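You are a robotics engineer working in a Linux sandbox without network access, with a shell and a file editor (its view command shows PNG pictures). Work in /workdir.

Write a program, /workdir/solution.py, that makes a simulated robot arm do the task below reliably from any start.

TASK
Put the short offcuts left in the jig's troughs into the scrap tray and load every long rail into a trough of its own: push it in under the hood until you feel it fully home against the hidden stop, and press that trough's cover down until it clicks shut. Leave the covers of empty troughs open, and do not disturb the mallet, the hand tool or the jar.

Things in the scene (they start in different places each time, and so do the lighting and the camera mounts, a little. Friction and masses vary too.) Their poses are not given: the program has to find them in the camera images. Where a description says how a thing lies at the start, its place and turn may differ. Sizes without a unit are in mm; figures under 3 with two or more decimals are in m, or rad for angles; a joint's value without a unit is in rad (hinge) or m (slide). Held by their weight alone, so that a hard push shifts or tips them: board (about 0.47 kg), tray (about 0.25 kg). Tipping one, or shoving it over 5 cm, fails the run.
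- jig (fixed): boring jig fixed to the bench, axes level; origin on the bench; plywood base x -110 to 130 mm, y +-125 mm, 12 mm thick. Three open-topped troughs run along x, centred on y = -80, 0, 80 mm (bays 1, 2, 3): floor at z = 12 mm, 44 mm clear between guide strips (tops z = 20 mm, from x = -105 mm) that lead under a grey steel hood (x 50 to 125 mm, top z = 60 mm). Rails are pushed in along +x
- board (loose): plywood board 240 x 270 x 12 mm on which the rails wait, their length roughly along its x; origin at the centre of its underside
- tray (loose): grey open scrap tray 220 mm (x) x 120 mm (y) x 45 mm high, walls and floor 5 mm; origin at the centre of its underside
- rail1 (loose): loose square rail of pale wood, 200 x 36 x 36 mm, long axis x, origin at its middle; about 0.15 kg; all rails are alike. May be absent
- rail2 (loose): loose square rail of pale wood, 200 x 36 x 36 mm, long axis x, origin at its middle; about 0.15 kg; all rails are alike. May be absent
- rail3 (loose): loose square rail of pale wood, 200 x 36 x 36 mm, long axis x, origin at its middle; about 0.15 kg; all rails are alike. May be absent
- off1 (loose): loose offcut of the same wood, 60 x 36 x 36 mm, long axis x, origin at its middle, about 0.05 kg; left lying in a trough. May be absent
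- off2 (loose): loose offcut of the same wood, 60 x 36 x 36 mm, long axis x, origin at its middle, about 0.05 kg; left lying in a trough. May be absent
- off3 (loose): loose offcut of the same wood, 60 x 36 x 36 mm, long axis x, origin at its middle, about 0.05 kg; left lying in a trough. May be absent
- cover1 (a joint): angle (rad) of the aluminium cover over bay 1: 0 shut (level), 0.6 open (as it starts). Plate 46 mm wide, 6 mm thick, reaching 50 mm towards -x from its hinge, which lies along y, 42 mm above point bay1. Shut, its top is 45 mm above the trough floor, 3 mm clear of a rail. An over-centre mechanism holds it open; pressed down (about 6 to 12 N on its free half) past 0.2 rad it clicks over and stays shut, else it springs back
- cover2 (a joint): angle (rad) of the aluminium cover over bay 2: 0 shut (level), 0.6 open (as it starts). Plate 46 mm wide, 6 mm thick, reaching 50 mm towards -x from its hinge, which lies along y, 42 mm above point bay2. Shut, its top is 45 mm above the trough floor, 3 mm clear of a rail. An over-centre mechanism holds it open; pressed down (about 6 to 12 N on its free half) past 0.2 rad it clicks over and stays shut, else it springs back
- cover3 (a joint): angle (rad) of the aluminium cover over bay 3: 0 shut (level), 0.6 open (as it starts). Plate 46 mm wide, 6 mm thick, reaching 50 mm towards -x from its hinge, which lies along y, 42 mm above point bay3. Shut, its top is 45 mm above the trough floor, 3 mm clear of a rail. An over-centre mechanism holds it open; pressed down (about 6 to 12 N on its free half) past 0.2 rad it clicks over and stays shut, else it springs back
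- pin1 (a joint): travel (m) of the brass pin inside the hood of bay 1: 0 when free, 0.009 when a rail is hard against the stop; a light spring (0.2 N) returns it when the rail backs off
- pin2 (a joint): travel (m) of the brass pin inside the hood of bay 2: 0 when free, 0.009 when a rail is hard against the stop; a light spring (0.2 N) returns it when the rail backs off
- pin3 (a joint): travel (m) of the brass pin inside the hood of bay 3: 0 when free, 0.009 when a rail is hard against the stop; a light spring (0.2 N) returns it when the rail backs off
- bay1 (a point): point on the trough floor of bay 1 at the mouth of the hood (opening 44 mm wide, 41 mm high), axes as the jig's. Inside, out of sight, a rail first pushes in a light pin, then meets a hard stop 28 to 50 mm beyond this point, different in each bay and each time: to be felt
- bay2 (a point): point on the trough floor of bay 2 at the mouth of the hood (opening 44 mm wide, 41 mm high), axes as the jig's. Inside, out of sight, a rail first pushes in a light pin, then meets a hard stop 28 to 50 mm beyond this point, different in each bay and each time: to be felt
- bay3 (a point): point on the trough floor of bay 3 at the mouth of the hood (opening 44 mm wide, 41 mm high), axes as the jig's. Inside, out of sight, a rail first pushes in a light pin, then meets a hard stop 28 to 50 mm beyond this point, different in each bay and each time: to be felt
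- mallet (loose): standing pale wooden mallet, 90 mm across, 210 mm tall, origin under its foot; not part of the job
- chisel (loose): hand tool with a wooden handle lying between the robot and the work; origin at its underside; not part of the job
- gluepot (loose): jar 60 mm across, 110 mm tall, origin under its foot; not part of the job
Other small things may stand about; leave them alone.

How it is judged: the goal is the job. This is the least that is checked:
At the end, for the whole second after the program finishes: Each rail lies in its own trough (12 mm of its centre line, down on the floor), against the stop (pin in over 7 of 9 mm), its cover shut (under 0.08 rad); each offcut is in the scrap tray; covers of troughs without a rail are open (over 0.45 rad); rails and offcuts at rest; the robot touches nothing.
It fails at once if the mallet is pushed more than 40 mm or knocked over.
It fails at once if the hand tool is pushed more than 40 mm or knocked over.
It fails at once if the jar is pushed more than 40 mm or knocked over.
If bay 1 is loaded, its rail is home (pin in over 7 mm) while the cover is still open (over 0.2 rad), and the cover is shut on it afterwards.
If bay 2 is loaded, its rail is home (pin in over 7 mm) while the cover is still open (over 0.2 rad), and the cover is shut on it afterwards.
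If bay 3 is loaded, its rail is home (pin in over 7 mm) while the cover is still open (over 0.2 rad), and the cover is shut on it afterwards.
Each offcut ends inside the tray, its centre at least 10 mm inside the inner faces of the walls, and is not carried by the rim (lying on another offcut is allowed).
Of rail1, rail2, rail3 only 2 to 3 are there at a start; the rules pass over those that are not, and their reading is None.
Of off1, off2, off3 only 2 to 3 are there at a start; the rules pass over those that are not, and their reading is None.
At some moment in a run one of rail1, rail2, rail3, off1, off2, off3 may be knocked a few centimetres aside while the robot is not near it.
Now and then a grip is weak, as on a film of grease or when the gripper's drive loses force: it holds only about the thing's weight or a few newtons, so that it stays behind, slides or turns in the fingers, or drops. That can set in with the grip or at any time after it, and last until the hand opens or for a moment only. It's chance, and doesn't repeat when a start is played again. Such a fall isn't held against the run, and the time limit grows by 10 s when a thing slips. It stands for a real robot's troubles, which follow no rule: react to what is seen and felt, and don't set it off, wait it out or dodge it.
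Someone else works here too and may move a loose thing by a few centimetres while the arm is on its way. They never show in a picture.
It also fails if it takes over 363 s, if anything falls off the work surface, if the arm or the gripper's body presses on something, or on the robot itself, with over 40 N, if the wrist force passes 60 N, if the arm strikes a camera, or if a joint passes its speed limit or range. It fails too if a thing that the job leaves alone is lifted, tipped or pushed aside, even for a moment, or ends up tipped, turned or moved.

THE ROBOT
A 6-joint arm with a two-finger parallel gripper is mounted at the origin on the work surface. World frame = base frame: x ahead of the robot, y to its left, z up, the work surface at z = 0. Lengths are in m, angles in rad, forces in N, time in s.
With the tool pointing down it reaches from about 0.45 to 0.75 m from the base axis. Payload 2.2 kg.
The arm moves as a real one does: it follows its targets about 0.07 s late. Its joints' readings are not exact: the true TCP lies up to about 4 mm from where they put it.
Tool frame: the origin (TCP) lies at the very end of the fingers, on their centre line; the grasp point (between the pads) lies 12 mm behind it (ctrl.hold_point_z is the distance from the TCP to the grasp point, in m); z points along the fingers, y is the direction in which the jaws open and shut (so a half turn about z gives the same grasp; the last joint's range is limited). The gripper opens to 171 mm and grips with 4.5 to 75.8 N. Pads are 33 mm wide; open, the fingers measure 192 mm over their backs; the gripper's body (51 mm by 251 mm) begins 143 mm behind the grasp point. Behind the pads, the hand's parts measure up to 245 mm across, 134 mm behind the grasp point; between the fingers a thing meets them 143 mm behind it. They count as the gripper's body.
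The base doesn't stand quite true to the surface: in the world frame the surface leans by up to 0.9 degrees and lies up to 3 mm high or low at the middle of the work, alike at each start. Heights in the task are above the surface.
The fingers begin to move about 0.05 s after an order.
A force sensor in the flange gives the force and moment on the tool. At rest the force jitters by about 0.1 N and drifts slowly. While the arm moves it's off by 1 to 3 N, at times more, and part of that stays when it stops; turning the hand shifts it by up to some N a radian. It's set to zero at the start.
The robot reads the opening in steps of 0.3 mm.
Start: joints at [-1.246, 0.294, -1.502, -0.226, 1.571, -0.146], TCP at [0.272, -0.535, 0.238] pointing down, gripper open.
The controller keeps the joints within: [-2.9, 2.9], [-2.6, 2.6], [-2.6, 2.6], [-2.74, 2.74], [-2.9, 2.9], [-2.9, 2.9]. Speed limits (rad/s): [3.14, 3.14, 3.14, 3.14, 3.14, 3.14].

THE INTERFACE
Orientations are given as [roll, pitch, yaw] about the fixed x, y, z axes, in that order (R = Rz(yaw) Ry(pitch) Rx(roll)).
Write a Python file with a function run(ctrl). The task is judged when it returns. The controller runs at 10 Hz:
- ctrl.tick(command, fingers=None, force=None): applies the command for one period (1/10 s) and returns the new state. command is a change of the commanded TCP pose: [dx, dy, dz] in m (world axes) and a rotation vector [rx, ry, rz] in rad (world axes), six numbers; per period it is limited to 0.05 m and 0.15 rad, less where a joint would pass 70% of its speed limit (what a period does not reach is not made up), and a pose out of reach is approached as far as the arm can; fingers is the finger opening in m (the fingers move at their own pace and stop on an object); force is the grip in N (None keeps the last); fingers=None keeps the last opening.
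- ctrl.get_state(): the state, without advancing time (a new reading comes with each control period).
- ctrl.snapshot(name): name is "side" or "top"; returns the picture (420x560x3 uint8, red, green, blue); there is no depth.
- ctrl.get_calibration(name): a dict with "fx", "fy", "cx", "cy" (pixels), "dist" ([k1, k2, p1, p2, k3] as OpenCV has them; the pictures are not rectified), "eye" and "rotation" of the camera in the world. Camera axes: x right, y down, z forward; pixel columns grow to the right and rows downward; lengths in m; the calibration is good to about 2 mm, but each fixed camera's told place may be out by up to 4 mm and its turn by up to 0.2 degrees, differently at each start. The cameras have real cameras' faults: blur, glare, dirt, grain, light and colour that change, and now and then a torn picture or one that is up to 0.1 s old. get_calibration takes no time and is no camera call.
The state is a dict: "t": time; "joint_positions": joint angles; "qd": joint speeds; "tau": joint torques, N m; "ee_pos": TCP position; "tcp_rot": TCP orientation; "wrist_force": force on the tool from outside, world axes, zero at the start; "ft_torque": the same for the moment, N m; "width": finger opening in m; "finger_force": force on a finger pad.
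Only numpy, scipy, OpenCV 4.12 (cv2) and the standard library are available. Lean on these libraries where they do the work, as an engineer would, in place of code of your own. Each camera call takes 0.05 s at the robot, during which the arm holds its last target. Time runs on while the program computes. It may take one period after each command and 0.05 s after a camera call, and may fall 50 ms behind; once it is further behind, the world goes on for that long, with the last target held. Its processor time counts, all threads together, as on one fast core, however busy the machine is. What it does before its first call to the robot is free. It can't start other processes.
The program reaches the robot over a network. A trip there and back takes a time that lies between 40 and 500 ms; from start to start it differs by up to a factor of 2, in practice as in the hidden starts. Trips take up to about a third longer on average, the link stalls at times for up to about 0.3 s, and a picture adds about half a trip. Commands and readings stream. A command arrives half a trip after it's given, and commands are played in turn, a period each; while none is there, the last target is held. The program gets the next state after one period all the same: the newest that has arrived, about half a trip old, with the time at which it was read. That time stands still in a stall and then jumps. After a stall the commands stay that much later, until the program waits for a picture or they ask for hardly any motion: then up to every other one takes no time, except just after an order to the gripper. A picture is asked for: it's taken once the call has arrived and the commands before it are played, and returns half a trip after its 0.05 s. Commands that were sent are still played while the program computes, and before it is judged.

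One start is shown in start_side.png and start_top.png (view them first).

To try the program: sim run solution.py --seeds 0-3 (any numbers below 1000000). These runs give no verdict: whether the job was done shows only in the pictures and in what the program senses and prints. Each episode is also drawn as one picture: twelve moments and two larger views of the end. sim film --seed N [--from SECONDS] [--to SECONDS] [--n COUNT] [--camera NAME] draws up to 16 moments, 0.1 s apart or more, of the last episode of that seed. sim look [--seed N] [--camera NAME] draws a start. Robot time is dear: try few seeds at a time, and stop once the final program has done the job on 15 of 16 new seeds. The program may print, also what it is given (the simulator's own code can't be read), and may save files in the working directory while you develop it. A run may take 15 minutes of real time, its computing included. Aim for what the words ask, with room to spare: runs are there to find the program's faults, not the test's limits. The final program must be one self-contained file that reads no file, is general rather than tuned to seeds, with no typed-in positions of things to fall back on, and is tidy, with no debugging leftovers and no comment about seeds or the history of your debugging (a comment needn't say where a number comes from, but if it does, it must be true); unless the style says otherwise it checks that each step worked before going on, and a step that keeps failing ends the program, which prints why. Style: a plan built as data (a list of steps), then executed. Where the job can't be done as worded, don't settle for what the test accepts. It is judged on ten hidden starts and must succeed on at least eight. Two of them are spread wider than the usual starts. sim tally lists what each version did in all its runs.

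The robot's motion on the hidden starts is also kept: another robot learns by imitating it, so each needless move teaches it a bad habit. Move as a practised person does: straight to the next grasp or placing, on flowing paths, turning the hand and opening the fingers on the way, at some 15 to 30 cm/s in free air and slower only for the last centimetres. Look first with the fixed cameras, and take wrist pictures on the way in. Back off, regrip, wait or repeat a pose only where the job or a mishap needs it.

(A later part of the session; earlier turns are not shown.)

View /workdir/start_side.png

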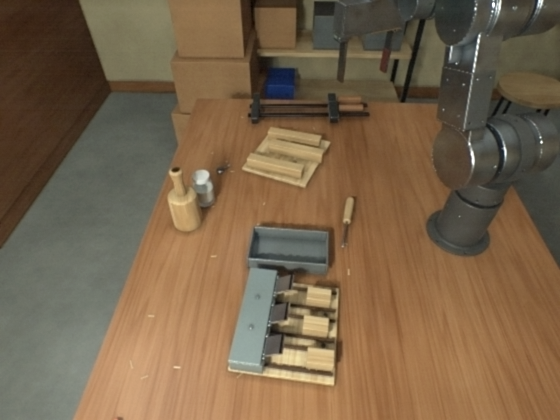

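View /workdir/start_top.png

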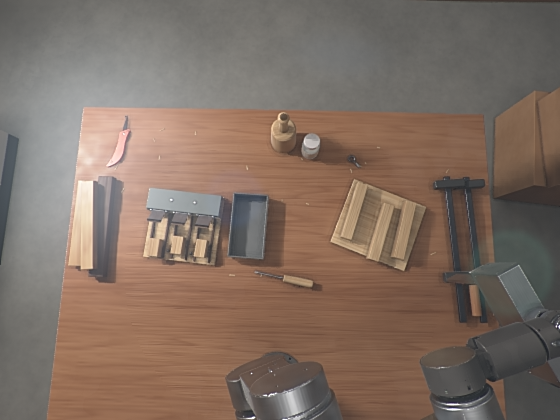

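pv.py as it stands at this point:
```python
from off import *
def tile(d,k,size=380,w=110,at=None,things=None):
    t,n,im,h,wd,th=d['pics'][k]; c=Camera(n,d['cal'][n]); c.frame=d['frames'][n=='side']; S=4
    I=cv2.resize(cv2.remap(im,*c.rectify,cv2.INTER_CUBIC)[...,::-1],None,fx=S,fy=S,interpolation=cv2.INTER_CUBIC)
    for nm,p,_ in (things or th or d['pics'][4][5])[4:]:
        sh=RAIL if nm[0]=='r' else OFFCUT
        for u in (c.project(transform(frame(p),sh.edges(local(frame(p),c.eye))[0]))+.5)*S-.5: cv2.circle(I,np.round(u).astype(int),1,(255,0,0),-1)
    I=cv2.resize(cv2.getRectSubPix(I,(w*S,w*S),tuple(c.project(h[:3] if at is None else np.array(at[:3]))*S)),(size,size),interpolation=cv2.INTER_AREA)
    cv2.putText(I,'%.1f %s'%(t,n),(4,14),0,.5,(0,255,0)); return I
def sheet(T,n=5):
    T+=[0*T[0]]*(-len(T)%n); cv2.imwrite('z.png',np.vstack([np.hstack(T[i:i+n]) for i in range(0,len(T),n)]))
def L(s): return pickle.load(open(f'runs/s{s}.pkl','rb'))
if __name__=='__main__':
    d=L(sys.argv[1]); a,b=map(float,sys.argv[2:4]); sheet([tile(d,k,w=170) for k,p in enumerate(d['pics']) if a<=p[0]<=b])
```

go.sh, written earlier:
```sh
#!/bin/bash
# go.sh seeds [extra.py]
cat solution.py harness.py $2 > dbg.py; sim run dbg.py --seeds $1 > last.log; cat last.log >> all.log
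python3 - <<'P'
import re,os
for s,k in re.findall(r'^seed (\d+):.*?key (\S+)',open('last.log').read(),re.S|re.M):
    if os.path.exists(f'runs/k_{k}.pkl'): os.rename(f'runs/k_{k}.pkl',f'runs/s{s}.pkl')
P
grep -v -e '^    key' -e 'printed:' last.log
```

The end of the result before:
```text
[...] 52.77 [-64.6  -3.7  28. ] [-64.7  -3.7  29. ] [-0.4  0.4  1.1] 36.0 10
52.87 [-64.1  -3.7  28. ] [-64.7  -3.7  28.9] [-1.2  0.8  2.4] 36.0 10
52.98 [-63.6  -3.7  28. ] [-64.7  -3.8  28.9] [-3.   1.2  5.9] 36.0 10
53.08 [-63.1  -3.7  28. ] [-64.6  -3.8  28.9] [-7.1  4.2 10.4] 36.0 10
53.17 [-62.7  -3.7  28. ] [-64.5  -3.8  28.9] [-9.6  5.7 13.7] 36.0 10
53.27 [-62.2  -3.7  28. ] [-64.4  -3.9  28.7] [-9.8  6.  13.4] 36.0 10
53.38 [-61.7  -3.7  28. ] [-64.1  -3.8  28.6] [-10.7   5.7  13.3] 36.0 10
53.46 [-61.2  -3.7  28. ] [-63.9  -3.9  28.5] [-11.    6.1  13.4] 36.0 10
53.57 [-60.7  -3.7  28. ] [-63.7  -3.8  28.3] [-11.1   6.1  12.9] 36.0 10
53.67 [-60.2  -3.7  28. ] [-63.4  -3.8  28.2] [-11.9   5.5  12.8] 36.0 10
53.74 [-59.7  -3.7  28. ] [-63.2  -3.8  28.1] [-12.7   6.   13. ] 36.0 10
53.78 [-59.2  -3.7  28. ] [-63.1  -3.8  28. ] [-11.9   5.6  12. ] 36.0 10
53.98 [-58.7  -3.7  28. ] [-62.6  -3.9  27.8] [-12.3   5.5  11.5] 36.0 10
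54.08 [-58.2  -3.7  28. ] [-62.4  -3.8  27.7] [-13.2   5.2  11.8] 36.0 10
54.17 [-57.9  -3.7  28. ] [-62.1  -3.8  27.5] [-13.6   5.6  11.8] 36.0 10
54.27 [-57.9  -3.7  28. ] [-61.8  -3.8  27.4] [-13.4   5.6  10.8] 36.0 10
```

```bash
cd /workdir; cat > t14.py <<'E'
from pv import *
T=[]
for s in (1,2,14):
    d=L(s); P=d['pics']; fin=P[-3]; rails=[(n,p) for n,p,_ in fin[5] if n[0]=='r']; c=Camera('side',d['cal']['side']); c.frame=d['frames'][1]
    for k,(n,p) in enumerate(rails[:2]):
        ref=[q for q in P if q[1]=='side' and q[3][2]<.04 and abs(local(frame(p),q[3][:3])[1])<.01][0]; S=[]
        for q in(ref,fin):
            c.develop([q[2]],arm_boxes(q[3],q[4])); S.append(c.surface); u=c.project(transform(frame(p),[-.095,0,.01]))
            I=cv2.getRectSubPix(cv2.remap(q[2],*c.rectify,cv2.INTER_CUBIC),(30,30),tuple(u))[...,::-1]; I=cv2.resize(cv2.normalize(I,None,0,255,cv2.NORM_MINMAX),(300,300),interpolation=cv2.INTER_CUBIC); I[::6,150]=(255,0,0); T.append(I)
        sl=np.arange(-8,9)*MM; poses=np.array([compose(p,pose(-x)) for x in sl]); patch=np.array([(x,y,18) for x in range(-106,-90,2) for y in range(-12,13,4)])*MM
        print(s,['gap','pulled'][k],correlation(c.sample(S[1],frame(poses),patch,patch)[0],c.sample(S[0],frame([p]),patch,patch)[0]))
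T=T[0::2]+T[1::2]; sheet(T,6)
E
python3 t14.py
```

View /workdir/z.png

```text
1 gap [0.12 0.2  0.3  0.39 0.48 0.57 0.63 0.68 0.71 0.72 0.71 0.69 0.66 0.61 0.57 0.52 0.47]
1 pulled [-0.08  0.02  0.15  0.29  0.42  0.54  0.64  0.73  0.79  0.85  0.87  0.87  0.85  0.79  0.7   0.58  0.46]
2 gap [0.13 0.28 0.42 0.56 0.69 0.8  0.9  0.97 0.99 0.96 0.89 0.77 0.63 0.48 0.35 0.24 0.15]
2 pulled [0.48 0.49 0.49 0.5  0.52 0.55 0.62 0.73 0.84 0.92 0.97 0.97 0.94 0.9  0.83 0.76 0.66]
14 gap [0.48 0.57 0.65 0.73 0.8  0.87 0.92 0.96 0.99 0.98 0.95 0.9  0.83 0.75 0.66 0.56 0.46]
14 pulled [0.25 0.35 0.44 0.53 0.61 0.69 0.76 0.83 0.89 0.94 0.97 0.99 0.98 0.96 0.93 0.88 0.82]
```

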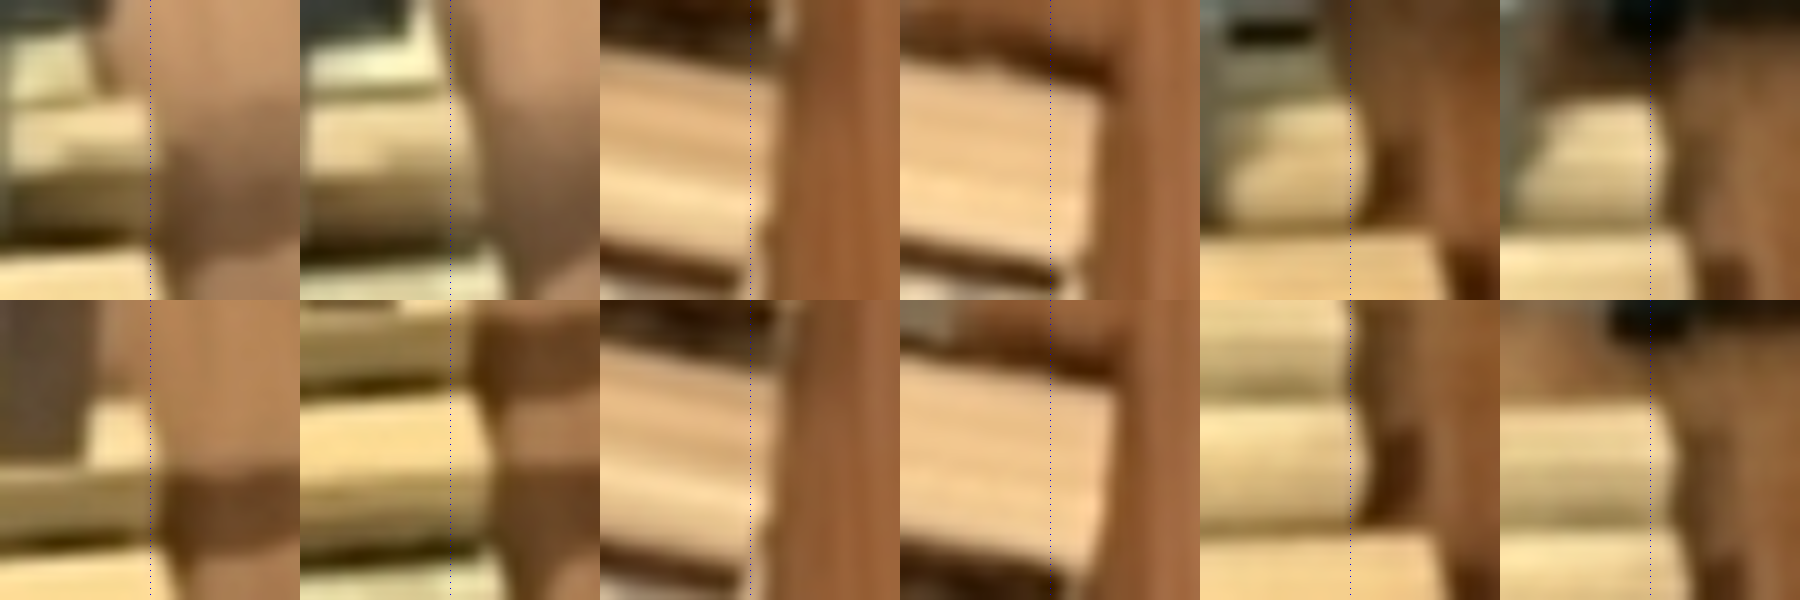

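```bash
cd /workdir && wc -l solution.py && sed -n 1,480p solution.py
```

```bash
cd /workdir && sed -n 481,900p solution.py
```

```bash
cd /workdir && sed -n '901,$p' solution.py
```

```bash
cd /workdir && cat go.sh harness.py drop.py hang.py ed.py; sim tally | tail -40
```

```text
1599 solution.py
"""Clear the offcuts from the boring jig, load the rails and shut their covers.

Things are found by matching the edges of their 3-D models in both cameras. The
plan is a list of steps; each step checks its result and is retried after a mishap.
The arm is stiff and its readings come late, so wood is pushed only with a light
grip, which slides long before the force at the wrist gets high.

A pose is (x, y, z, yaw, pitch, roll) in the bench frame, whose z = 0 is the work
surface. The hand's pose is that of its fingertips, all angles 0 when it points down.
"""
import itertools
from collections import Counter
from dataclasses import dataclass, field
from typing import Callable, NamedTuple

import cv2
import numpy as np
from scipy.optimize import least_squares
from scipy.spatial.transform import Rotation

MM = 1e-3

# The robot and its cell.
START = (0.272, -0.535, 0.238, -1.1, 0, 0)      # commanded at the start, world frame
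BENCH = (0, 0, -0.008, 0, -0.012, -0.005)       # the surface's lean, measured by camera and touch
HEIGHT_ERROR = (0.0056, 0.0052, 0.0009)         # the arm reads high by this polynomial in y, measured by touch
SHOULDER_Z, UPPER_ARM, FOREARM = 0.319, 0.315, 0.287
WRIST_LINK, WRIST_OFFSET, HAND_LENGTH = 0.222, 0.087, 0.318
STRETCH = (0.176, 0.555)                        # usable distance from shoulder to wrist
PERIOD = 0.1

# The job, in the jig's frame.
SIDE = 36 * MM                                  # cross-section of rails and offcuts
BAY_Y = (-80 * MM, 0.0, 80 * MM)
FLOOR = 12 * MM
COVER_OPEN = 0.6
COVER_RISE = 62 * MM                            # an open cover's edge above fingertips that hold a rail
PUSH_LIMIT = -18 * MM                           # upright fingers stay clear of an open cover to here

# How it is done.
FAST, NEAR, FEEL, CREEP = 0.28, 0.10, 0.025, 0.004      # m/s
ACCELERATION = 0.7
TURN_RADIUS = 0.28                              # path length that one radian of turn counts for
TRAVEL_Z, RAIL_TRAVEL_Z = 0.13, 0.185
LIGHT_GRIP, FIRM_GRIP = 10.0, 30.0
NOSE_DOWN = 0.17                                # keeps a rail's tail above the hand tool behind the jig
LEANS = np.arange(0, 0.41, 0.04)
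ROOM = 6 * MM                                   # wanted on both sides of a finger on its way down
ATTEMPTS = 5

# A rail's way in: x of its nose and its height over the trough floor in mm, its pitch, the speed.
WAY_IN = ((-16, 50, NOSE_DOWN, FAST), (-14, 22, NOSE_DOWN, NEAR), (20, 2, NOSE_DOWN, NEAR),
          (50, 0.3, 0.135, 0.06), (67, 0.3, 0.1, 0.05), (74, 0.5, 0.0, 0.06))


class Mishap(Exception):
    """A step did not work. `dropped_at` is where the hand lost its load; `missing` is a piece to look for."""

    def __init__(self, why, dropped_at=None, missing=None):
        super().__init__(why)
        self.dropped_at, self.missing = dropped_at, missing


class Moved(Mishap):
    """Something has been moved, and its new place is already known."""


# ------------------------------------------------------------------ geometry

def pose(x=0.0, y=0.0, z=0.0, yaw=0.0, pitch=0.0, roll=0.0):
    return np.array([x, y, z, yaw, pitch, roll], float)


def frame(poses):
    """The 4x4 matrix of a pose, or of each of many."""
    poses = np.asarray(poses, float)
    matrix = np.zeros(poses.shape[:-1] + (4, 4))
    matrix[..., :3, :3] = Rotation.from_euler("ZYX", poses[..., 3:]).as_matrix()
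    matrix[..., :3, 3] = poses[..., :3]
    matrix[..., 3, 3] = 1
    return matrix


def pose_of(matrix):
    angles = Rotation.from_matrix(matrix[:3, :3]).as_euler("ZYX")
    return np.r_[matrix[:3, 3], angles]


def compose(outer, inner):
    return pose_of(frame(outer) @ frame(inner))


def inverse(p):
    return pose_of(np.linalg.inv(frame(p)))


def transform(matrix, points):
    return np.asarray(points) @ matrix[:3, :3].T + matrix[:3, 3]


def local(matrix, points):
    return (np.asarray(points) - matrix[:3, 3]) @ matrix[:3, :3]


def at_height(p, z):
    return np.r_[p[:2], z, p[3:]]


def spread(limit, step):
    """Multiples of `step` from -limit to limit."""
    count = int(limit / step + 1e-6)
    return np.arange(-count, count + 1) * step


def grid(centre, span_x, span_y, step, yaws):
    """Level poses around `centre`, along its own axes."""
    x, y, yaw = (a.ravel() for a in np.meshgrid(spread(span_x, step), spread(span_y, step), yaws))
    places = transform(frame(pose(*centre[:4])), np.c_[x, y, 0 * x])
    return np.c_[places, centre[3] + yaw, 0 * x, 0 * x]


class Box(NamedTuple):
    frame: np.ndarray
    half: np.ndarray

    @property
    def top(self):
        return self.frame[2, 3] + np.abs(self.frame[2, :3]) @ self.half

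    def points(self, counts=(2, 2, 2)):
        """A lattice through the box; by default its corners."""
        unit = 2 * np.indices(counts).reshape(3, -1).T / np.subtract(counts, 1) - 1
        return transform(self.frame, unit * self.half)


def box(x, y, z):
    """A box from its limits in mm."""
    limits = np.array([x, y, z]) * MM
    return Box(frame(pose(*limits.mean(1))), np.ptp(limits, axis=1) / 2)


def bar(a, b, radius):
    """A box around the line from a to b."""
    d = b - a
    direction = np.arctan2(d[1], d[0]), -np.arctan2(d[2], np.hypot(d[0], d[1]))
    return Box(frame(pose(*(a + b) / 2, *direction)), radius + np.r_[np.linalg.norm(d) / 2, 0, 0])


def placed(boxes, p):
    matrix = frame(p)
    return [Box(matrix @ b.frame, b.half) for b in boxes]


def hidden(points, eye, boxes):
    """Which points have a box between them and the eye."""
    result = np.zeros(len(points), bool)
    for matrix, half in boxes:
        start, ray = local(matrix, points), (eye - points) @ matrix[:3, :3] + 1e-12
        a, b = (0.3 * MM - half - start) / ray, (half - 0.3 * MM - start) / ray
        result |= np.maximum(np.minimum(a, b).max(1), 0) < np.maximum(a, b).min(1)
    return result


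def clearance(points, boxes):
    """Least distance from the points to the boxes, negative inside one."""
    least = np.inf
    for matrix, half in boxes:
        out = np.abs(local(matrix, points)) - half
        gaps = np.linalg.norm(np.maximum(out, 0), axis=1) + np.minimum(out.max(1), 0)
        least = min(least, gaps.min())
    return least


# -------------------------------------------------------------------- models

class Shape:
    """A solid made of boxes, with samples along the edges that show in a picture."""

    def __init__(self, boxes, drawn=None, step=12 * MM):
        self.boxes = boxes
        lines = [self.line(b, axis, corner, step) for b in drawn or boxes for axis in range(3)
                 for corner in itertools.product((-1, 1), repeat=2) if b.half[axis] > 10 * MM]
        self.points, self.along = map(np.vstack, zip(*lines))
        self.weights = np.ones(len(self.points))
        self.radius = np.abs(self.points[:, :2]).max()

    @staticmethod
    def line(solid, axis, across, step):
        """Samples of a line through a box: their places, and the stretch each stands for."""
        count = round(2 * solid.half[axis] / step)
        unit = np.insert(np.tile(np.array(across, float), (count, 1)), axis,
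                         (2 * np.arange(count) + 1) / count - 1, axis=1)
        along = solid.frame[:3, axis] * 2 * solid.half[axis] / count
        return transform(solid.frame, unit * solid.half), np.tile(along, (count, 1))

    def edges(self, eye):
        """Places, stretches and weights of the edge samples seen from `eye`."""
        seen = ~hidden(self.points, eye, self.boxes)
        return self.points[seen], self.along[seen], self.weights[seen]


class Timber(Shape):
    """A square piece of wood. Its faces count too: pale, and with no edges across the grain."""

    def __init__(self, length, step, end_weight, foot_weight, cross_grain, dark, bright):
        super().__init__([box((-length / 2, length / 2), (-18, 18), (-18, 18))], step=step)
        self.length = length * MM
        self.weights = np.where(self.along[:, 0] == 0, end_weight,
                                np.where(self.points[:, 2] > 0, 1, foot_weight))
        self.cross_grain, self.dark, self.bright = cross_grain, dark, bright
        stripes = [s for a in (-1, 1) for b in (-0.3, 0.3) for s in ((a, b), (b, a))]
        lines = [self.line(self.boxes[0], 0, s, step) for s in stripes]
        self.face_points, self.face_along = map(np.vstack, zip(*lines))

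    def faces(self, eye):
        """Places, stretches and weights of the samples on faces turned towards `eye`."""
        normals = np.round(self.face_points / (SIDE / 2)) * (0, 1, 1)
        facing = normals @ eye / np.linalg.norm(eye) - 0.3
        seen = facing > 0
        return self.face_points[seen], self.face_along[seen], facing[seen]


class Mallet(Shape):
    """A round head under a round handle, seen by its outline."""

    def __init__(self):
        super().__init__([box((-45, 45), (-45, 45), (0, 110)), box((-20, 20), (-20, 20), (110, 210))])

    def edges(self, eye):
        towards, step = np.arctan2(eye[1], eye[0]), 8 * MM
        flank = np.array([-np.sin(towards), np.cos(towards), 0])
        samples = [(side * radius * flank + (0, 0, z), (0, 0, step))
                   for radius, low, high in ((0.044, 0.005, 0.095), (0.016, 0.13, 0.2))
                   for z in np.arange(low, high, step) for side in (-1, 1)]
        for radius, z, arc in ((0.044, 0.002, np.pi / 2), (0.011, 0.21, np.pi)):
            samples += [((radius * np.cos(a), radius * np.sin(a), z), (-step * np.sin(a), step * np.cos(a), 0))
                        for a in towards + spread(arc, step / radius)]
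        points, along = map(np.array, zip(*samples))
        return points, along, np.ones(len(points))


def cover_pose(bay, angle):
    """A cover's hinge in the jig's frame."""
    return pose(50 * MM, BAY_Y[bay], FLOOR + 42 * MM, pitch=angle)


def jig_shape(angles):
    strips = [box((-105, 50), (y / MM + 22 * s, y / MM + 29.5 * s), (12, 20)) for y in BAY_Y for s in (-1, 1)]
    covers = [placed(COVER.boxes, cover_pose(bay, angle))[0] for bay, angle in enumerate(angles)]
    return Shape([box((-110, 130), (-125, 125), (0, 12)), box((50, 125), (-124, 124), (12, 60))] + strips + covers)


COVER = Shape([box((-50, 0), (-23, 23), (-3, 3))], step=6 * MM)
BOARD = Shape([box((-120, 120), (-135, 135), (0, 12))])
TRAY = Shape([box((-110, 110), (-60, 60), (0, 5))]
             + [box((-110, 110), (55 * s, 60 * s), (0, 45)) for s in (-1, 1)]
             + [box((105 * s, 110 * s), (-60, 60), (0, 45)) for s in (-1, 1)],
             drawn=[box((-110, 110), (-60, 60), (0, 45)), box((-105, 105), (-55, 55), (5, 45))])
RAIL = Timber(200, 9 * MM, end_weight=3.0, foot_weight=0.6, cross_grain=2.5, dark=0.13, bright=0.01)
OFFCUT = Timber(60, 7 * MM, end_weight=1.0, foot_weight=0.2, cross_grain=0.4, dark=0.02, bright=0.1)
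FALLEN_OFFCUT = Timber(60, 7 * MM, end_weight=1.1, foot_weight=0.6, cross_grain=0.5, dark=0.01, bright=0.0)
MALLET = Mallet()
HAND_BODY = box((-25.5, 25.5), (-125, 125), (145, 257))
HOUSING = Shape([box((-25.5, 25.5), (-125, 125), (161, 257))], step=8 * MM)


def finger_boxes(opening):
    inner = opening / MM / 2
    return [box((-16.5, 16.5), (inner * s, (inner + 10.5) * s), (0, 150)) for s in (-1, 1)]


def arm_joints(hand):
    """Shoulder, elbow, both ends of the wrist's axle and the top of the hand, for a hand pose."""
    up = frame(hand)[:3, 2]
    top = hand[:3] + HAND_LENGTH * up
    swing = np.arctan2(top[1], top[0]) - np.arcsin(WRIST_OFFSET / np.hypot(top[0], top[1]))
    axle = np.array([-np.sin(swing), np.cos(swing), 0])
    link = np.cross(axle, up)
    outer = top - WRIST_LINK * link / np.linalg.norm(link)
    shoulder, wrist = np.array([0, 0, SHOULDER_Z]), outer - WRIST_OFFSET * axle
    stretch = np.linalg.norm(wrist - shoulder)
    out = (wrist - shoulder) / stretch
    run_out = (stretch ** 2 + UPPER_ARM ** 2 - FOREARM ** 2) / (2 * stretch)
    elbow = shoulder + run_out * out + np.sqrt(max(UPPER_ARM ** 2 - run_out ** 2, 0)) * np.cross(out, axle)
    return shoulder, elbow, wrist, outer, top


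def in_reach(hand):
    shoulder, _, wrist, _, _ = arm_joints(hand)
    return STRETCH[0] < np.linalg.norm(wrist - shoulder) < STRETCH[1]


def arm_boxes(hand, opening):
    """The parts of the robot that can block a camera's view of the work, the hand's body first."""
    _, elbow, wrist, outer, top = arm_joints(hand)
    neck = box((-32, 32), (-32, 32), (257, 355))
    return (placed([HAND_BODY, neck] + finger_boxes(opening), hand)
            + [bar(top, outer, 0.033), bar(outer, wrist, 0.048), bar(wrist, elbow, 0.035)])


@dataclass(eq=False)
class Thing:
    name: str
    shape: Shape
    pose: np.ndarray
    done: bool = False          # a piece that has been put where it belongs
    bay: int = None             # the trough that a rail lies in
    vindicated: bool = False    # last time it was searched for, it had not moved
    looks: dict = field(default_factory=dict)       # per camera, a surface map that shows it at this pose

    def put(self, p):
        """Take note that the thing has been moved, so that earlier pictures no longer show it."""
        self.pose, self.looks = p, {}

    @property
    def boxes(self):
        return placed(self.shape.boxes, self.pose)


def boxes_of(things):
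    return [b for thing in things for b in thing.boxes]


def clear_of(shape, poses, pieces):
    """The poses at which a piece of this shape would not plainly run through one of the others."""
    for other in pieces:
        x, y, z = np.abs(local(frame(other.pose), poses[:, :3])).T
        width = SIDE - 4 * MM + np.abs(np.sin(poses[:, 3] - other.pose[3])) * shape.length / 4
        poses = poses[(y > width) | (x > 0.4 * (shape.length + other.shape.length)) | (z > SIDE / 2)]
    return poses


def resting(shape, poses, boxes):
    """The poses with the height and pitch at which a lying piece rests on the bench and the boxes."""
    cell, origin = 2 * MM, np.array([0.0, -0.8])
    heights = np.zeros((800, 500), np.float32)
    for solid in sorted(boxes, key=lambda b: b.top):
        outline = cv2.convexHull(np.round((solid.points()[:, :2] - origin) / cell).astype(np.int32))
        cv2.fillConvexPoly(heights, outline, float(solid.top))
    along = np.linspace(-1, 1, round(shape.length / 0.01) | 1) * (shape.length / 2 - 8 * MM)
    heights = cv2.dilate(heights, np.ones((3, 3)))
    cos, sin = np.cos(poses[:, 3]), np.sin(poses[:, 3])
    profile = 0
    for across in (-11 * MM, 0, 11 * MM):
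        x = (poses[:, 0] - origin[0] + np.outer(along, cos) - across * sin) / cell
        y = (poses[:, 1] - origin[1] + np.outer(along, sin) + across * cos) / cell
        profile = np.maximum(profile, heights[np.clip(y + 0.5, 0, 799).astype(int), np.clip(x + 0.5, 0, 499).astype(int)])
    slopes = spread(0.56, 0.04)
    centres = np.array([(profile - np.float32(s * along[:, None])).max(0) + abs(s) * MM for s in slopes])
    result = poses.copy()
    result[:, 4] = -np.arctan(slopes[centres.argmin(0)])
    result[:, 2] = centres.min(0) + SIDE / 2 / np.cos(result[:, 4])
    return result


# -------------------------------------------------------------------- vision

class Camera:
    """A fixed camera, and the edge and surface maps of its latest picture."""

    def __init__(self, name, calibration):
        c = calibration
        self.name = name
        self.lens = np.array([[c["fx"], 0, c["cx"]], [0, c["fy"], c["cy"]], [0, 0, 1]])
        self.rectify = cv2.initUndistortRectifyMap(self.lens, np.asarray(c["dist"], float), None,
                                                   self.lens, (560, 420), cv2.CV_32FC1)
        self.frame = frame(inverse(BENCH)) @ frame([*c["eye"], *c["rotation"][::-1]])
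        self.all_edges = self.sharp = self.soft = self.surface = None

    @property
    def eye(self):
        return self.frame[:3, 3]

    @property
    def projection(self):
        return self.lens @ np.linalg.inv(self.frame)[:3]

    def project(self, points):
        rays = local(self.frame, points) @ self.lens.T
        return rays[..., :2] / rays[..., 2:]

    def develop(self, pictures, arm):
        """Make the maps, blank where the arm is. An edge is a vector at twice its gradient's angle."""
        image = cv2.remap(np.mean(pictures, 0, dtype=np.float32), *self.rectify, cv2.INTER_CUBIC,
                          borderMode=cv2.BORDER_REPLICATE)
        image = cv2.log(cv2.GaussianBlur(np.maximum(image, 0), (0, 0), 0.7) + 15)
        image = cv2.transform(image, np.float32([[1 / 3, 1 / 3, 1 / 3], [3, -3, 0], [0.75, 0.75, -1.5]]))
        gx, gy = cv2.Sobel(image, -1, 1, 0, scale=1 / 8), cv2.Sobel(image, -1, 0, 1, scale=1 / 8)
        xx, yy, xy = (cv2.transform(a * b, np.ones((1, 3))) for a, b in ((gx, gx), (gy, gy), (gx, gy)))
        energy = xx + yy + 1e-9
        grain = 0.01 + 2 * np.sqrt(np.median(energy[120:320:3, 130:430:3]))
        strength = np.log1p(energy / grain ** 2)
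        strength = strength / (2 + strength / 2)
        edges = cv2.merge([(xx - yy) / energy * strength, 2 * xy / energy * strength])
        light = image[..., 0] - cv2.blur(image[..., 0], (25, 25))
        light = np.clip(light / (np.sqrt(np.abs(cv2.blur(light ** 2, (41, 41)))) + 0.02), -2, 1)
        self.surface = np.dstack([edges, strength, light])
        self.blank(edges, arm)
        self.blank(self.surface, arm)
        texture = 0.7 * cv2.GaussianBlur(edges, (0, 0), 4)
        self.sharp, self.soft = self.all_edges = edges - texture, cv2.GaussianBlur(edges, (0, 0), 1.2) - texture

    def blank(self, layer, boxes):
        for solid in boxes:
            cv2.fillConvexPoly(layer, cv2.convexHull(np.round(self.project(solid.points())).astype(np.int32)), (0, 0, 0, 0))

    def discount(self, things, earlier=None):
        """Fade the edges of these things, and those of an earlier surface map, so that they don't pass for wood."""
        known, boxes = np.zeros_like(self.sharp), boxes_of(things)
        if earlier is not None:
            known += earlier[..., :2] / np.maximum(earlier[..., 2:3], 0.25)
        for thing in things:
            matrix, shape = frame(thing.pose), thing.shape
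            seen = ~hidden(transform(matrix, shape.points), self.eye, boxes)
            a, b = (self.project(transform(matrix, (shape.points + s * shape.along)[seen])) for s in (-0.5, 0.5))
            angles = 2 * np.arctan2(*(b - a).T[::-1])
            for start, end, angle in zip((a * 16).astype(int), (b * 16).astype(int), angles):
                cv2.line(known, start, end, (-np.cos(angle), -np.sin(angle)), 2, shift=4)
        known = cv2.GaussianBlur(known, (0, 0), 0.7)
        self.sharp, self.soft = (edges - 0.8 * np.maximum(cv2.transform(edges * known, np.ones((1, 2))), 0)[..., None] * known
                                 for edges in self.all_edges)

    def sample(self, layer, frames, points, along):
        """Per frame and sample: the map's values, its edge along the sample, the length in pixels."""
        to_image = np.float32(self.projection @ frames).transpose(1, 0, 2)
        at = to_image @ np.float32(np.c_[points, np.ones(len(points))].T)
        step = to_image[..., :3] @ np.float32(along.T)
        u, v = at[0] / at[2], at[1] / at[2]
        du, dv = (step[0] - u * step[2]) / at[2], (step[1] - v * step[2]) / at[2]
        square = du * du + dv * dv + 1e-9
        values = cv2.remap(layer, u, v, cv2.INTER_LINEAR)
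        return values, (values[..., 0] * (dv * dv - du * du) - values[..., 1] * 2 * du * dv) / square, np.sqrt(square)

    def view_of(self, thing, boxes):
        """The share of a thing's outline that the boxes leave in sight."""
        matrix = frame(thing.pose)
        points, _, weights = thing.shape.edges(local(matrix, self.eye))
        return np.average(~hidden(transform(matrix, points), self.eye, boxes), weights=weights)


def correlation(now, before):
    """Row by row, how alike the edges in two sets of surface samples are; NaN where there is too little to go by."""
    shared = (now[..., 2:3] > 0) & (before[..., 2:3] > 0)
    a, b = now[..., :2] * shared, before[..., :2] * shared
    aa, ab, bb = ((p * q).sum((1, 2)) / (shared.sum((1, 2)) + 1e-9) + 0.01 for p, q in ((a, a), (a, b), (b, b)))
    return np.where((shared.mean((1, 2)) > 0.4) & (np.maximum(aa, bb) > 0.05), ab / np.sqrt(aa * bb), np.nan)


class Matcher:
    """Scores how well poses of a shape, all much like `near`, agree with the pictures."""

    def __init__(self, cameras, shape, near, blockers=(), stride=1):
        self.shape, self.edges, self.faces = shape, [], []
        matrix = frame(near)
        for camera in cameras:
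            eye = local(matrix, camera.eye)
            kinds = [(self.edges, shape.edges(eye))]
            if isinstance(shape, Timber):
                kinds.append((self.faces, shape.faces(eye)))
            for store, samples in kinds:
                points, along, weights = (a[::stride] for a in samples)
                seen = np.float32(~hidden(transform(matrix, points), camera.eye, blockers))
                if len(points):
                    store.append((camera, points, along, np.float32(weights) * seen, seen))

    def __call__(self, poses, coarse=False):
        frames, shape = frame(np.atleast_2d(poses)), self.shape
        outline, outline_length, surface, surface_length = 0, 0, 0, 1e-6
        for camera, points, along, weights, seen in self.edges:
            _, edge, length = camera.sample(camera.soft if coarse else camera.sharp, frames, points, along)
            outline += (edge * length) @ weights
            outline_length += length @ (0.3 + 0.7 * seen)
        for camera, points, along, weights, _ in self.faces:
            values, edge, length = camera.sample(camera.surface, frames, points, along)
            across, light = (values[..., 2] - edge) / 2, values[..., 3]
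            fit = shape.bright * np.maximum(light, 0) + shape.dark * np.minimum(light, 0) - shape.cross_grain * across
            surface += (fit * length) @ weights
            surface_length += length @ weights
        return outline / outline_length + surface / surface_length
```

```text

class Match(NamedTuple):
    score: float
    pose: np.ndarray


def refine(cameras, shape, start, blockers=(), free=(1, 1, 0, 1, 0, 0)):
    """Climb from `start` to the best match nearby, changing the coordinates marked in `free`."""
    matcher = Matcher(cameras, shape, start, blockers)
    moves = np.array(list(itertools.product(*[(0, -1, 1) if f else (0,) for f in free])))
    moves = moves / (1, 1, 1, shape.radius, shape.radius, SIDE)
    best, step = start, 2 * MM
    for _ in range(12):
        scores = matcher(best + moves * step)
        best = best + moves[scores.argmax()] * step
        step /= 1 if scores.argmax() else 2
        if step < 0.2 * MM:
            break
    return Match(scores.max(), best)


def apart(shape, poses, other):
    """Roughly how far the shape's ends are shifted between poses."""
    difference = poses - other
    turn = (difference[..., 3] + np.pi / 2) % np.pi - np.pi / 2
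    return np.hypot(np.linalg.norm(difference[..., :3], axis=-1), 0.6 * shape.radius * turn)


def candidates(cameras, shape, poses, blockers=(), stride=2, tries=6):
    """Matches, the best first: a rough score for all the poses, then the most promising ones refined."""
    scores = np.empty(len(poses))
    alike = np.round(poses[:, [1, 3, 4]] / (0.3, 0.3, 1.0)) @ (1, 100, 10000)
    for key in np.unique(alike):
        group = np.flatnonzero(alike == key)
        matcher = Matcher(cameras, shape, poses[group].mean(0), stride=stride)
        for chunk in np.array_split(group, len(group) // 1000 + 1):
            scores[chunk] = matcher(poses[chunk], coarse=True)
    matches = []
    for _ in range(tries):
        start = poses[scores.argmax()]
        scores[apart(shape, poses, start) < 11 * MM] = -np.inf
        matches.append(refine(cameras, shape, start, blockers))
    return sorted(matches, key=lambda match: -match.score)


def search(*args, **options):
    return candidates(*args, **options)[0]


def reconcile(cameras, things):
    """Move the cameras, as little as their told errors suggest, until they agree on the things."""
    marks = []
    for thing in things:
        fits = [refine([camera], thing.shape, thing.pose, free=(1, 1, 0, 0, 0, 0)) for camera in cameras]
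        z = thing.shape.points[:, 2].mean()
        rays = [local(camera.frame, [*fit.pose[:2], z]) for camera, fit in zip(cameras, fits)]
        marks.append((rays, z, np.clip(min(fit.score for fit in fits) / 0.25, 0, 1) ** 2))

    def moved(errors):
        errors = errors.reshape(2, 6) * np.repeat([2 * MM, np.radians(0.1)], 3)
        return [camera.frame @ frame(error) for camera, error in zip(cameras, errors)]

    def residuals(errors):
        result, frames = [errors], moved(errors)
        for rays, z, trust in marks:
            a, b = (transform(f, ray * (z - f[2, 3]) / (f[2, :3] @ ray)) for f, ray in zip(frames, rays))
            result.append(trust * (a - b)[:2] / MM)
        return np.concatenate(result)

    errors = least_squares(residuals, np.zeros(12), loss="soft_l1", f_scale=2, ftol=1e-3).x
    for camera, matrix in zip(cameras, moved(errors)):
        camera.frame = matrix


# ----------------------------------------------------------------------- arm

class Leg(NamedTuple):
    """A stretch of a path, up to `goal`, where the corner is rounded off over `blend`."""
    goal: np.ndarray
    speed: float = FAST
    blend: float = 0.05
    opening: float = None       # the fingers set off for this opening as the leg begins


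def trajectory(start, legs):
    """One pose and leg for each control period: rounded corners, smooth start and stop."""
    scale = np.repeat([1, TURN_RADIUS], 3)
    corners = [start] + [leg.goal for leg in legs]
    lengths = [np.linalg.norm((b - a) * scale) + 1e-9 for a, b in zip(corners, corners[1:])]
    u = np.linspace(0, 1, 41)[1:, None]
    path, owners = [start[None]], [0]
    for i, leg in enumerate(legs):
        enter = leave = leg.goal
        if i + 1 < len(legs):
            room = np.linalg.norm((leg.goal - path[-1][-1]) * scale)
            enter = leg.goal + (corners[i] - leg.goal) * min(leg.blend, room) / lengths[i]
            leave = leg.goal + (corners[i + 2] - leg.goal) * min(leg.blend / lengths[i + 1], 0.6)
        path += [path[-1][-1] * (1 - u) + enter * u, (1 - u) ** 2 * enter + 2 * u * (1 - u) * leg.goal + u ** 2 * leave]
        owners += [i] * 60 + [min(i + 1, len(legs) - 1)] * 20
    path = np.vstack(path)
    distinct = np.r_[True, np.abs(np.diff(path, axis=0)).max(1) > 1e-8]
    if distinct.sum() < 3:
        return
    path, owners = path[distinct], np.array(owners)[distinct]
    chords = np.diff(path, axis=0) * scale
    steps = np.linalg.norm(chords, axis=1)
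    curvature = 2 * np.linalg.norm(np.diff(chords / steps[:, None], axis=0), axis=1) / (steps[1:] + steps[:-1])
    limit = np.minimum([legs[i].speed ** 2 for i in owners[1:-1]], 2 * ACCELERATION / (curvature + 1e-9))
    limit, gain = np.r_[0, limit, 0], 2 * ACCELERATION * np.r_[0, np.cumsum(steps)]
    speeding_up = np.minimum.accumulate(limit - gain) + gain
    slowing_down = np.minimum.accumulate((limit + gain)[::-1])[::-1] - gain
    speeds = np.sqrt(np.maximum(np.minimum(speeding_up, slowing_down), 1e-10))
    times = np.r_[0, np.cumsum(2 * steps / (speeds[1:] + speeds[:-1]))]
    for t in np.linspace(0, times[-1], int(np.ceil(times[-1] / PERIOD)) + 1)[1:]:
        yield np.array([np.interp(t, times, column) for column in path.T]), legs[owners[np.searchsorted(times, t)]]


class Arm:
    """The robot, commanded and read in the bench frame."""

    def __init__(self, ctrl):
        self.ctrl = ctrl
        self.state = ctrl.get_state()
        self.target = compose(inverse(BENCH), START)
        self.opening = self.state["width"]
        self.grip = LIGHT_GRIP
        self.holding = False
        self.ordered = (None, None)
        self.zero = np.zeros(3)

    @property
    def hand(self):
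        """The measured pose of the hand."""
        tool = compose([*self.state["ee_pos"], *self.state["tcp_rot"][::-1]], pose(roll=np.pi))
        hand = compose(inverse(BENCH), tool)
        return hand - pose(z=np.polyval(HEIGHT_ERROR, hand[1]))

    @property
    def force(self):
        """The force on the hand since the last tare, in level axes turned with the hand."""
        return (self.state["wrist_force"] - self.zero) @ frame(pose(yaw=self.target[3]))[:3, :3]

    def tare(self):
        self.zero = np.array(self.state["wrist_force"])

    def tick(self, target=None):
        """One control period. Raises a mishap if the load has left the fingers."""
        target = self.target if target is None else target
        old, new = (frame(BENCH) @ frame(p + pose(z=np.polyval(HEIGHT_ERROR, p[1]))) for p in (self.target, target))
        turn = Rotation.from_matrix(new[:3, :3] @ old[:3, :3].T).as_rotvec()
        order = (self.opening, self.grip)
        self.state = self.ctrl.tick(np.r_[new[:3, 3] - old[:3, 3], turn], *(() if order == self.ordered else order))
        self.target, self.ordered = target, order
        if self.holding and self.state["width"] < SIDE - 6 * MM:
            self.holding = False
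            raise Mishap("it slipped out of the fingers", dropped_at=self.hand)

    def move(self, *legs, until=None):
        """Follow the legs. With `until`, stop as soon as that holds, and say whether it did."""
        for target, leg in trajectory(self.target, legs):
            if leg.opening is not None:
                self.opening = leg.opening
            read_at = self.state["t"]
            self.tick(target)
            if until:
                self.wait(lambda: self.state["t"] > read_at, 0.5)
                if until():
                    return True
        return False

    def wait(self, condition, timeout):
        for _ in range(round(timeout / PERIOD)):
            if condition():
                return True
            self.tick()
        return condition()

    def settle(self):
        """Hold until the readings have caught up with the commands."""
        for count in range(10):
            before = self.state
            self.tick()
            if count and self.state["t"] > before["t"] and np.linalg.norm(self.state["ee_pos"] - before["ee_pos"]) < 1.2 * MM:
                return

    def resync(self):
        """At rest in free air: if the controller has cut a command short, go on from where the hand is."""
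        for _ in range(3):
            if np.linalg.norm(self.hand[:3] - self.target[:3]) < 3.5 * MM:
                return
            self.settle()
        self.target = self.hand

    def close(self, meanwhile=None):
        """Grip lightly, and check that there is something between the fingers."""
        self.opening, self.grip = SIDE / 2, LIGHT_GRIP
        if meanwhile:
            self.tick()
            meanwhile()
        for _ in range(20):
            before = self.state
            self.tick()
            still = self.state["t"] > before["t"] and abs(self.state["width"] - before["width"]) < MM
            pressing = self.state["finger_force"] > LIGHT_GRIP / 2
            if self.state["width"] < SIDE - 6 * MM:
                break
            if pressing and (still or self.state["width"] < SIDE + 0.7 * MM):
                self.holding = True
                return
        raise Mishap("the fingers closed on nothing", dropped_at=self.hand)

    def release(self, meanwhile=None):
        """Open the fingers a little, and wait until they have let go."""
        width = self.state["width"]
        self.holding, self.opening = False, width + 13 * MM
        if meanwhile:
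            self.tick()
            meanwhile()
        if not self.wait(lambda: self.state["width"] > width + 3 * MM, 2.0):
            raise Mishap("the fingers did not open")


# --------------------------------------------------------------------- scene

class Scene:
    """What is known of the things on the bench, kept up to date from the cameras."""

    def __init__(self, ctrl, arm):
        self.ctrl, self.arm = ctrl, arm
        self.top, self.side = self.cameras = [Camera(name, ctrl.get_calibration(name)) for name in ("top", "side")]
        self.covers = [COVER_OPEN] * 3
        self.pieces = []
        self.picked = None      # the piece that the fingers last closed on
        self.changed = False    # whether things have been found anew since the plan was made
        self.phantoms = []      # poses at which the fingers found nothing
        self.sightings = 0
        self.photograph(self.cameras, count=2)

        fixtures = []
        for name, shape, turn, stride in (("jig", jig_shape(self.covers), 0.5, 6), ("tray", TRAY, 0.5, 3),
                                          ("board", BOARD, 0.78, 3)):
            poses = grid(pose(0.58), 0.22, 0.52, 11 * MM, spread(turn, 0.07))
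            for other in fixtures:
                poses = poses[np.linalg.norm(poses[:, :2] - other.pose[:2], axis=1) > 0.17]
            fixtures.append(self.locate(name, shape, poses, stride))
        reconcile(self.cameras, fixtures)
        for thing in fixtures:
            thing.pose = refine(self.cameras, thing.shape, thing.pose).pose
            self.memorise(thing)
        self.jig, self.tray, self.board = self.fixtures = fixtures
        self.mallet = self.locate("mallet", MALLET, grid(pose(0.65), 0.3, 0.5, 8 * MM, [0]), 2)

        for camera in self.cameras:
            camera.discount(self.fixtures)
        self.discover(OFFCUT, at_least=2)
        self.discover(RAIL, at_least=2)
        self.first_look = {camera: camera.surface for camera in self.cameras}

    def locate(self, name, shape, poses, stride):
        match = search(self.cameras, shape, poses, stride=stride, tries=4)
        if match.score < 0.1:
            raise Mishap(f"the {name} is not to be seen")
        return Thing(name, shape, match.pose)

    def photograph(self, cameras, count=1):
        pictures = [[self.ctrl.snapshot(camera.name) for camera in cameras] for _ in range(count)]
        self.arm.state = self.ctrl.get_state()
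        arm = arm_boxes(self.arm.target, self.arm.state["width"])
        for camera, own in zip(cameras, zip(*pictures)):
            camera.develop(own, arm)

    def memorise(self, thing, cameras=None):
        thing.looks = {camera: camera.surface for camera in cameras or self.cameras}

    def sight_hand(self):
        """Shift all that the cameras tell, so that they see the hand where the arm says it is."""
        self.top.develop([self.ctrl.snapshot(self.top.name)], arm=[])
        hand = self.arm.target
        match = refine([self.top], HOUSING, hand, arm_boxes(hand, SIDE)[1:], free=(1, 1, 0, 0, 0, 0))
        if match.score > 0.15:
            self.sightings += 1
            shift = np.clip(hand - match.pose, -5 * MM, 5 * MM) / (self.sightings + 0.3)
            for camera in self.cameras:
                camera.frame = frame(shift) @ camera.frame
            for thing in self.fixtures + self.pieces + [self.mallet]:
                thing.pose = thing.pose + shift

    def solids(self, without=()):
        """The boxes of everything that a piece can lie on or be hidden by."""
        return boxes_of(thing for thing in self.fixtures + self.pieces if thing not in without)

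    def waiting(self, shape):
        return [piece for piece in self.pieces if piece.shape is shape and not piece.done]

    def scrapped(self):
        return [piece for piece in self.pieces if piece.shape is OFFCUT and piece.done]

    def in_jig(self, p):
        return compose(self.jig.pose, p)

    def discover(self, shape, at_least=0):
        """Add the pieces not yet known: rails on the board, or offcuts in the troughs."""
        if shape is RAIL:
            poses = grid(self.board.pose, 0.07, 0.13, 6 * MM, spread(0.66, 0.06))
        else:
            poses = np.vstack([grid(self.in_jig(pose(-0.055, y)), 0.045, 3 * MM, 3 * MM, [0]) for y in BAY_Y])
        poses[:, 2] = FLOOR + SIDE / 2
        for count in range(sum(piece.shape is shape for piece in self.pieces), 3):
            poses = clear_of(shape, poses, self.pieces)
            if not len(poses):
                return
            solids = self.solids()
            match = search(self.cameras, shape, poses, solids)
            real = match.score > 0.1 and (shape is RAIL or self.light_over_strips(match.pose) > 0.1)
            if count >= at_least and not real:
                return
            piece = Thing(f"{'rail' if shape is RAIL else 'offcut'} {count + 1}", shape, match.pose)
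            self.memorise(piece)
            self.pieces.append(piece)

    def light_over_strips(self, offcut):
        """How pale it is where an offcut at this pose would hide a dark guide strip from the side camera."""
        strips = transform(frame(self.jig.pose), [(x, y + side * 26 * MM, 20 * MM) for y in BAY_Y for side in (-1, 1)
                                                  for x in np.arange(-0.1, 0.02, 4 * MM)])
        strips = strips[~hidden(strips, self.side.eye, self.jig.boxes)]
        for half in (12, 14, 16, 18):
            behind = hidden(strips, self.side.eye, placed([box((-24, 24), (-half, half), (-half, half))], offcut))
            if behind.sum() > 5:
                u, v = np.round(self.side.project(strips[behind])).astype(int).T
                return self.side.surface[v, u, 3].mean()
        return -1.0

    def views(self, thing, hand, opening=2 * SIDE):
        """The share of a thing that each camera sees past the arm."""
        arm = arm_boxes(hand, opening)
        return {camera: camera.view_of(thing, arm) for camera in self.cameras}

    def settled(self, shape, poses, solids):
        """The poses as a piece would lie: on top of things, or, on the jig, under its covers and hood."""
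        x, y, _ = local(frame(self.jig.pose), poses[:, :3]).T
        on_jig = (np.abs(y) < 0.13) & (np.abs(x + 0.04) < 0.07)
        low = [b for b in solids if b.top < FLOOR + SIDE + 5 * MM]
        return np.vstack([resting(shape, poses, solids), resting(shape, poses[on_jig], low)])

    def likeness(self, thing, camera):
        """Correlation of a thing's sides and ends with how they looked before; NaN if too little is in sight."""
        if camera not in thing.looks:
            return np.nan
        matrix = frame([thing.pose])
        points, along, _ = thing.shape.edges(local(matrix[0], camera.eye))
        now, before = (camera.sample(layer, matrix, points, along)[0] for layer in (camera.surface, thing.looks[camera]))
        lengthwise = along[:, 0] != 0
        sides, front, rear = (correlation(now[:, part], before[:, part])[0] for part in
                              (lengthwise, ~lengthwise & (points[:, 0] > 0), ~lengthwise & (points[:, 0] < 0)))
        return np.minimum(sides, np.fmin(front, rear))

    def unmoved(self, thing, cameras):
        values = np.array([self.likeness(thing, camera) for camera in cameras])
        return np.any(values > 0.78) and not np.any(values < 0.2)

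    def vanished(self, thing, cameras):
        values = np.array([self.likeness(thing, camera) for camera in cameras])
        return np.any(values < 0.4) and not np.any(values > 0.6)

    def rival(self, thing, cameras):
        """The best match for a thing at some other place nearby, and its lead over the present place."""
        shape, solids = thing.shape, self.solids(without=[thing])
        poses = grid(thing.pose, 0.063, 0.063, 7 * MM, spread(0.4, 8 * MM / shape.radius))
        if thing in self.pieces:
            poses[:, 4:] = 0 if thing.done else thing.pose[4:]
            poses = clear_of(shape, poses, [other for other in self.pieces if other is not thing])
        best = search(cameras, shape, np.vstack([poses, thing.pose]), solids, tries=2)
        if apart(shape, best.pose, thing.pose) < (5 * MM if thing.looks else 12 * MM):
            return best, 0.0
        nearby = thing.pose + grid(pose(), 2 * MM, 2 * MM, MM, spread(0.02, 0.02))
        return best, best.score - Matcher(cameras, shape, thing.pose, solids)(nearby).max()

    def seems_moved(self, piece, cameras, wary):
        """Weigh the evidence; it takes more against a piece that has been suspected in vain before."""
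        lead = self.rival(piece, cameras)[1]
        if piece.vindicated:
            return lead > 0.06 and self.vanished(piece, cameras)
        wary = wary and not any(self.likeness(piece, camera) > 0.6 for camera in cameras)
        return lead > (0.02 if wary else 0.06) or self.vanished(piece, cameras)

    def by_view(self, thing):
        """The cameras, first the one that sees a thing better past the arm."""
        views = self.views(thing, self.arm.target)
        return sorted(self.cameras, key=lambda camera: -views[camera] - 0.1 * (camera is self.side))

    def in_plain_view(self, thing):
        return min(self.views(thing, self.arm.target).values()) > 0.6

    def check_piece(self, piece):
        """Check, with one picture if that will do, that a piece and its neighbours have not been moved."""
        used, doubtful = [], self.waiting(piece.shape)
        for camera in self.by_view(piece):
            self.photograph([camera])
            used.append(camera)
            doubtful = [other for other in doubtful if not self.unmoved(other, used)]
            if doubtful:
                camera.discount(self.fixtures)
            moved = [other for other in doubtful if self.seems_moved(other, used, wary=other is piece)]
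            if not moved and piece not in doubtful:
                return
        if moved and all(map(self.in_plain_view, moved)) and not self.review():
            raise Moved(f"{moved[0].name} has been moved")
        if moved:
            raise Mishap(f"{moved[0].name} is not where it was", missing=moved[0])

    def check_tray(self):
        """Bring the places of the tray and of the offcuts in it up to date."""
        camera = self.by_view(self.tray)[0]
        self.photograph([camera])
        if not self.unmoved(self.tray, [camera]):
            best, lead = self.rival(self.tray, [camera])
            if lead > 0.05:
                print("  the tray has been moved: following it")
                self.move_tray(best.pose, [camera])
        for offcut in self.scrapped():
```

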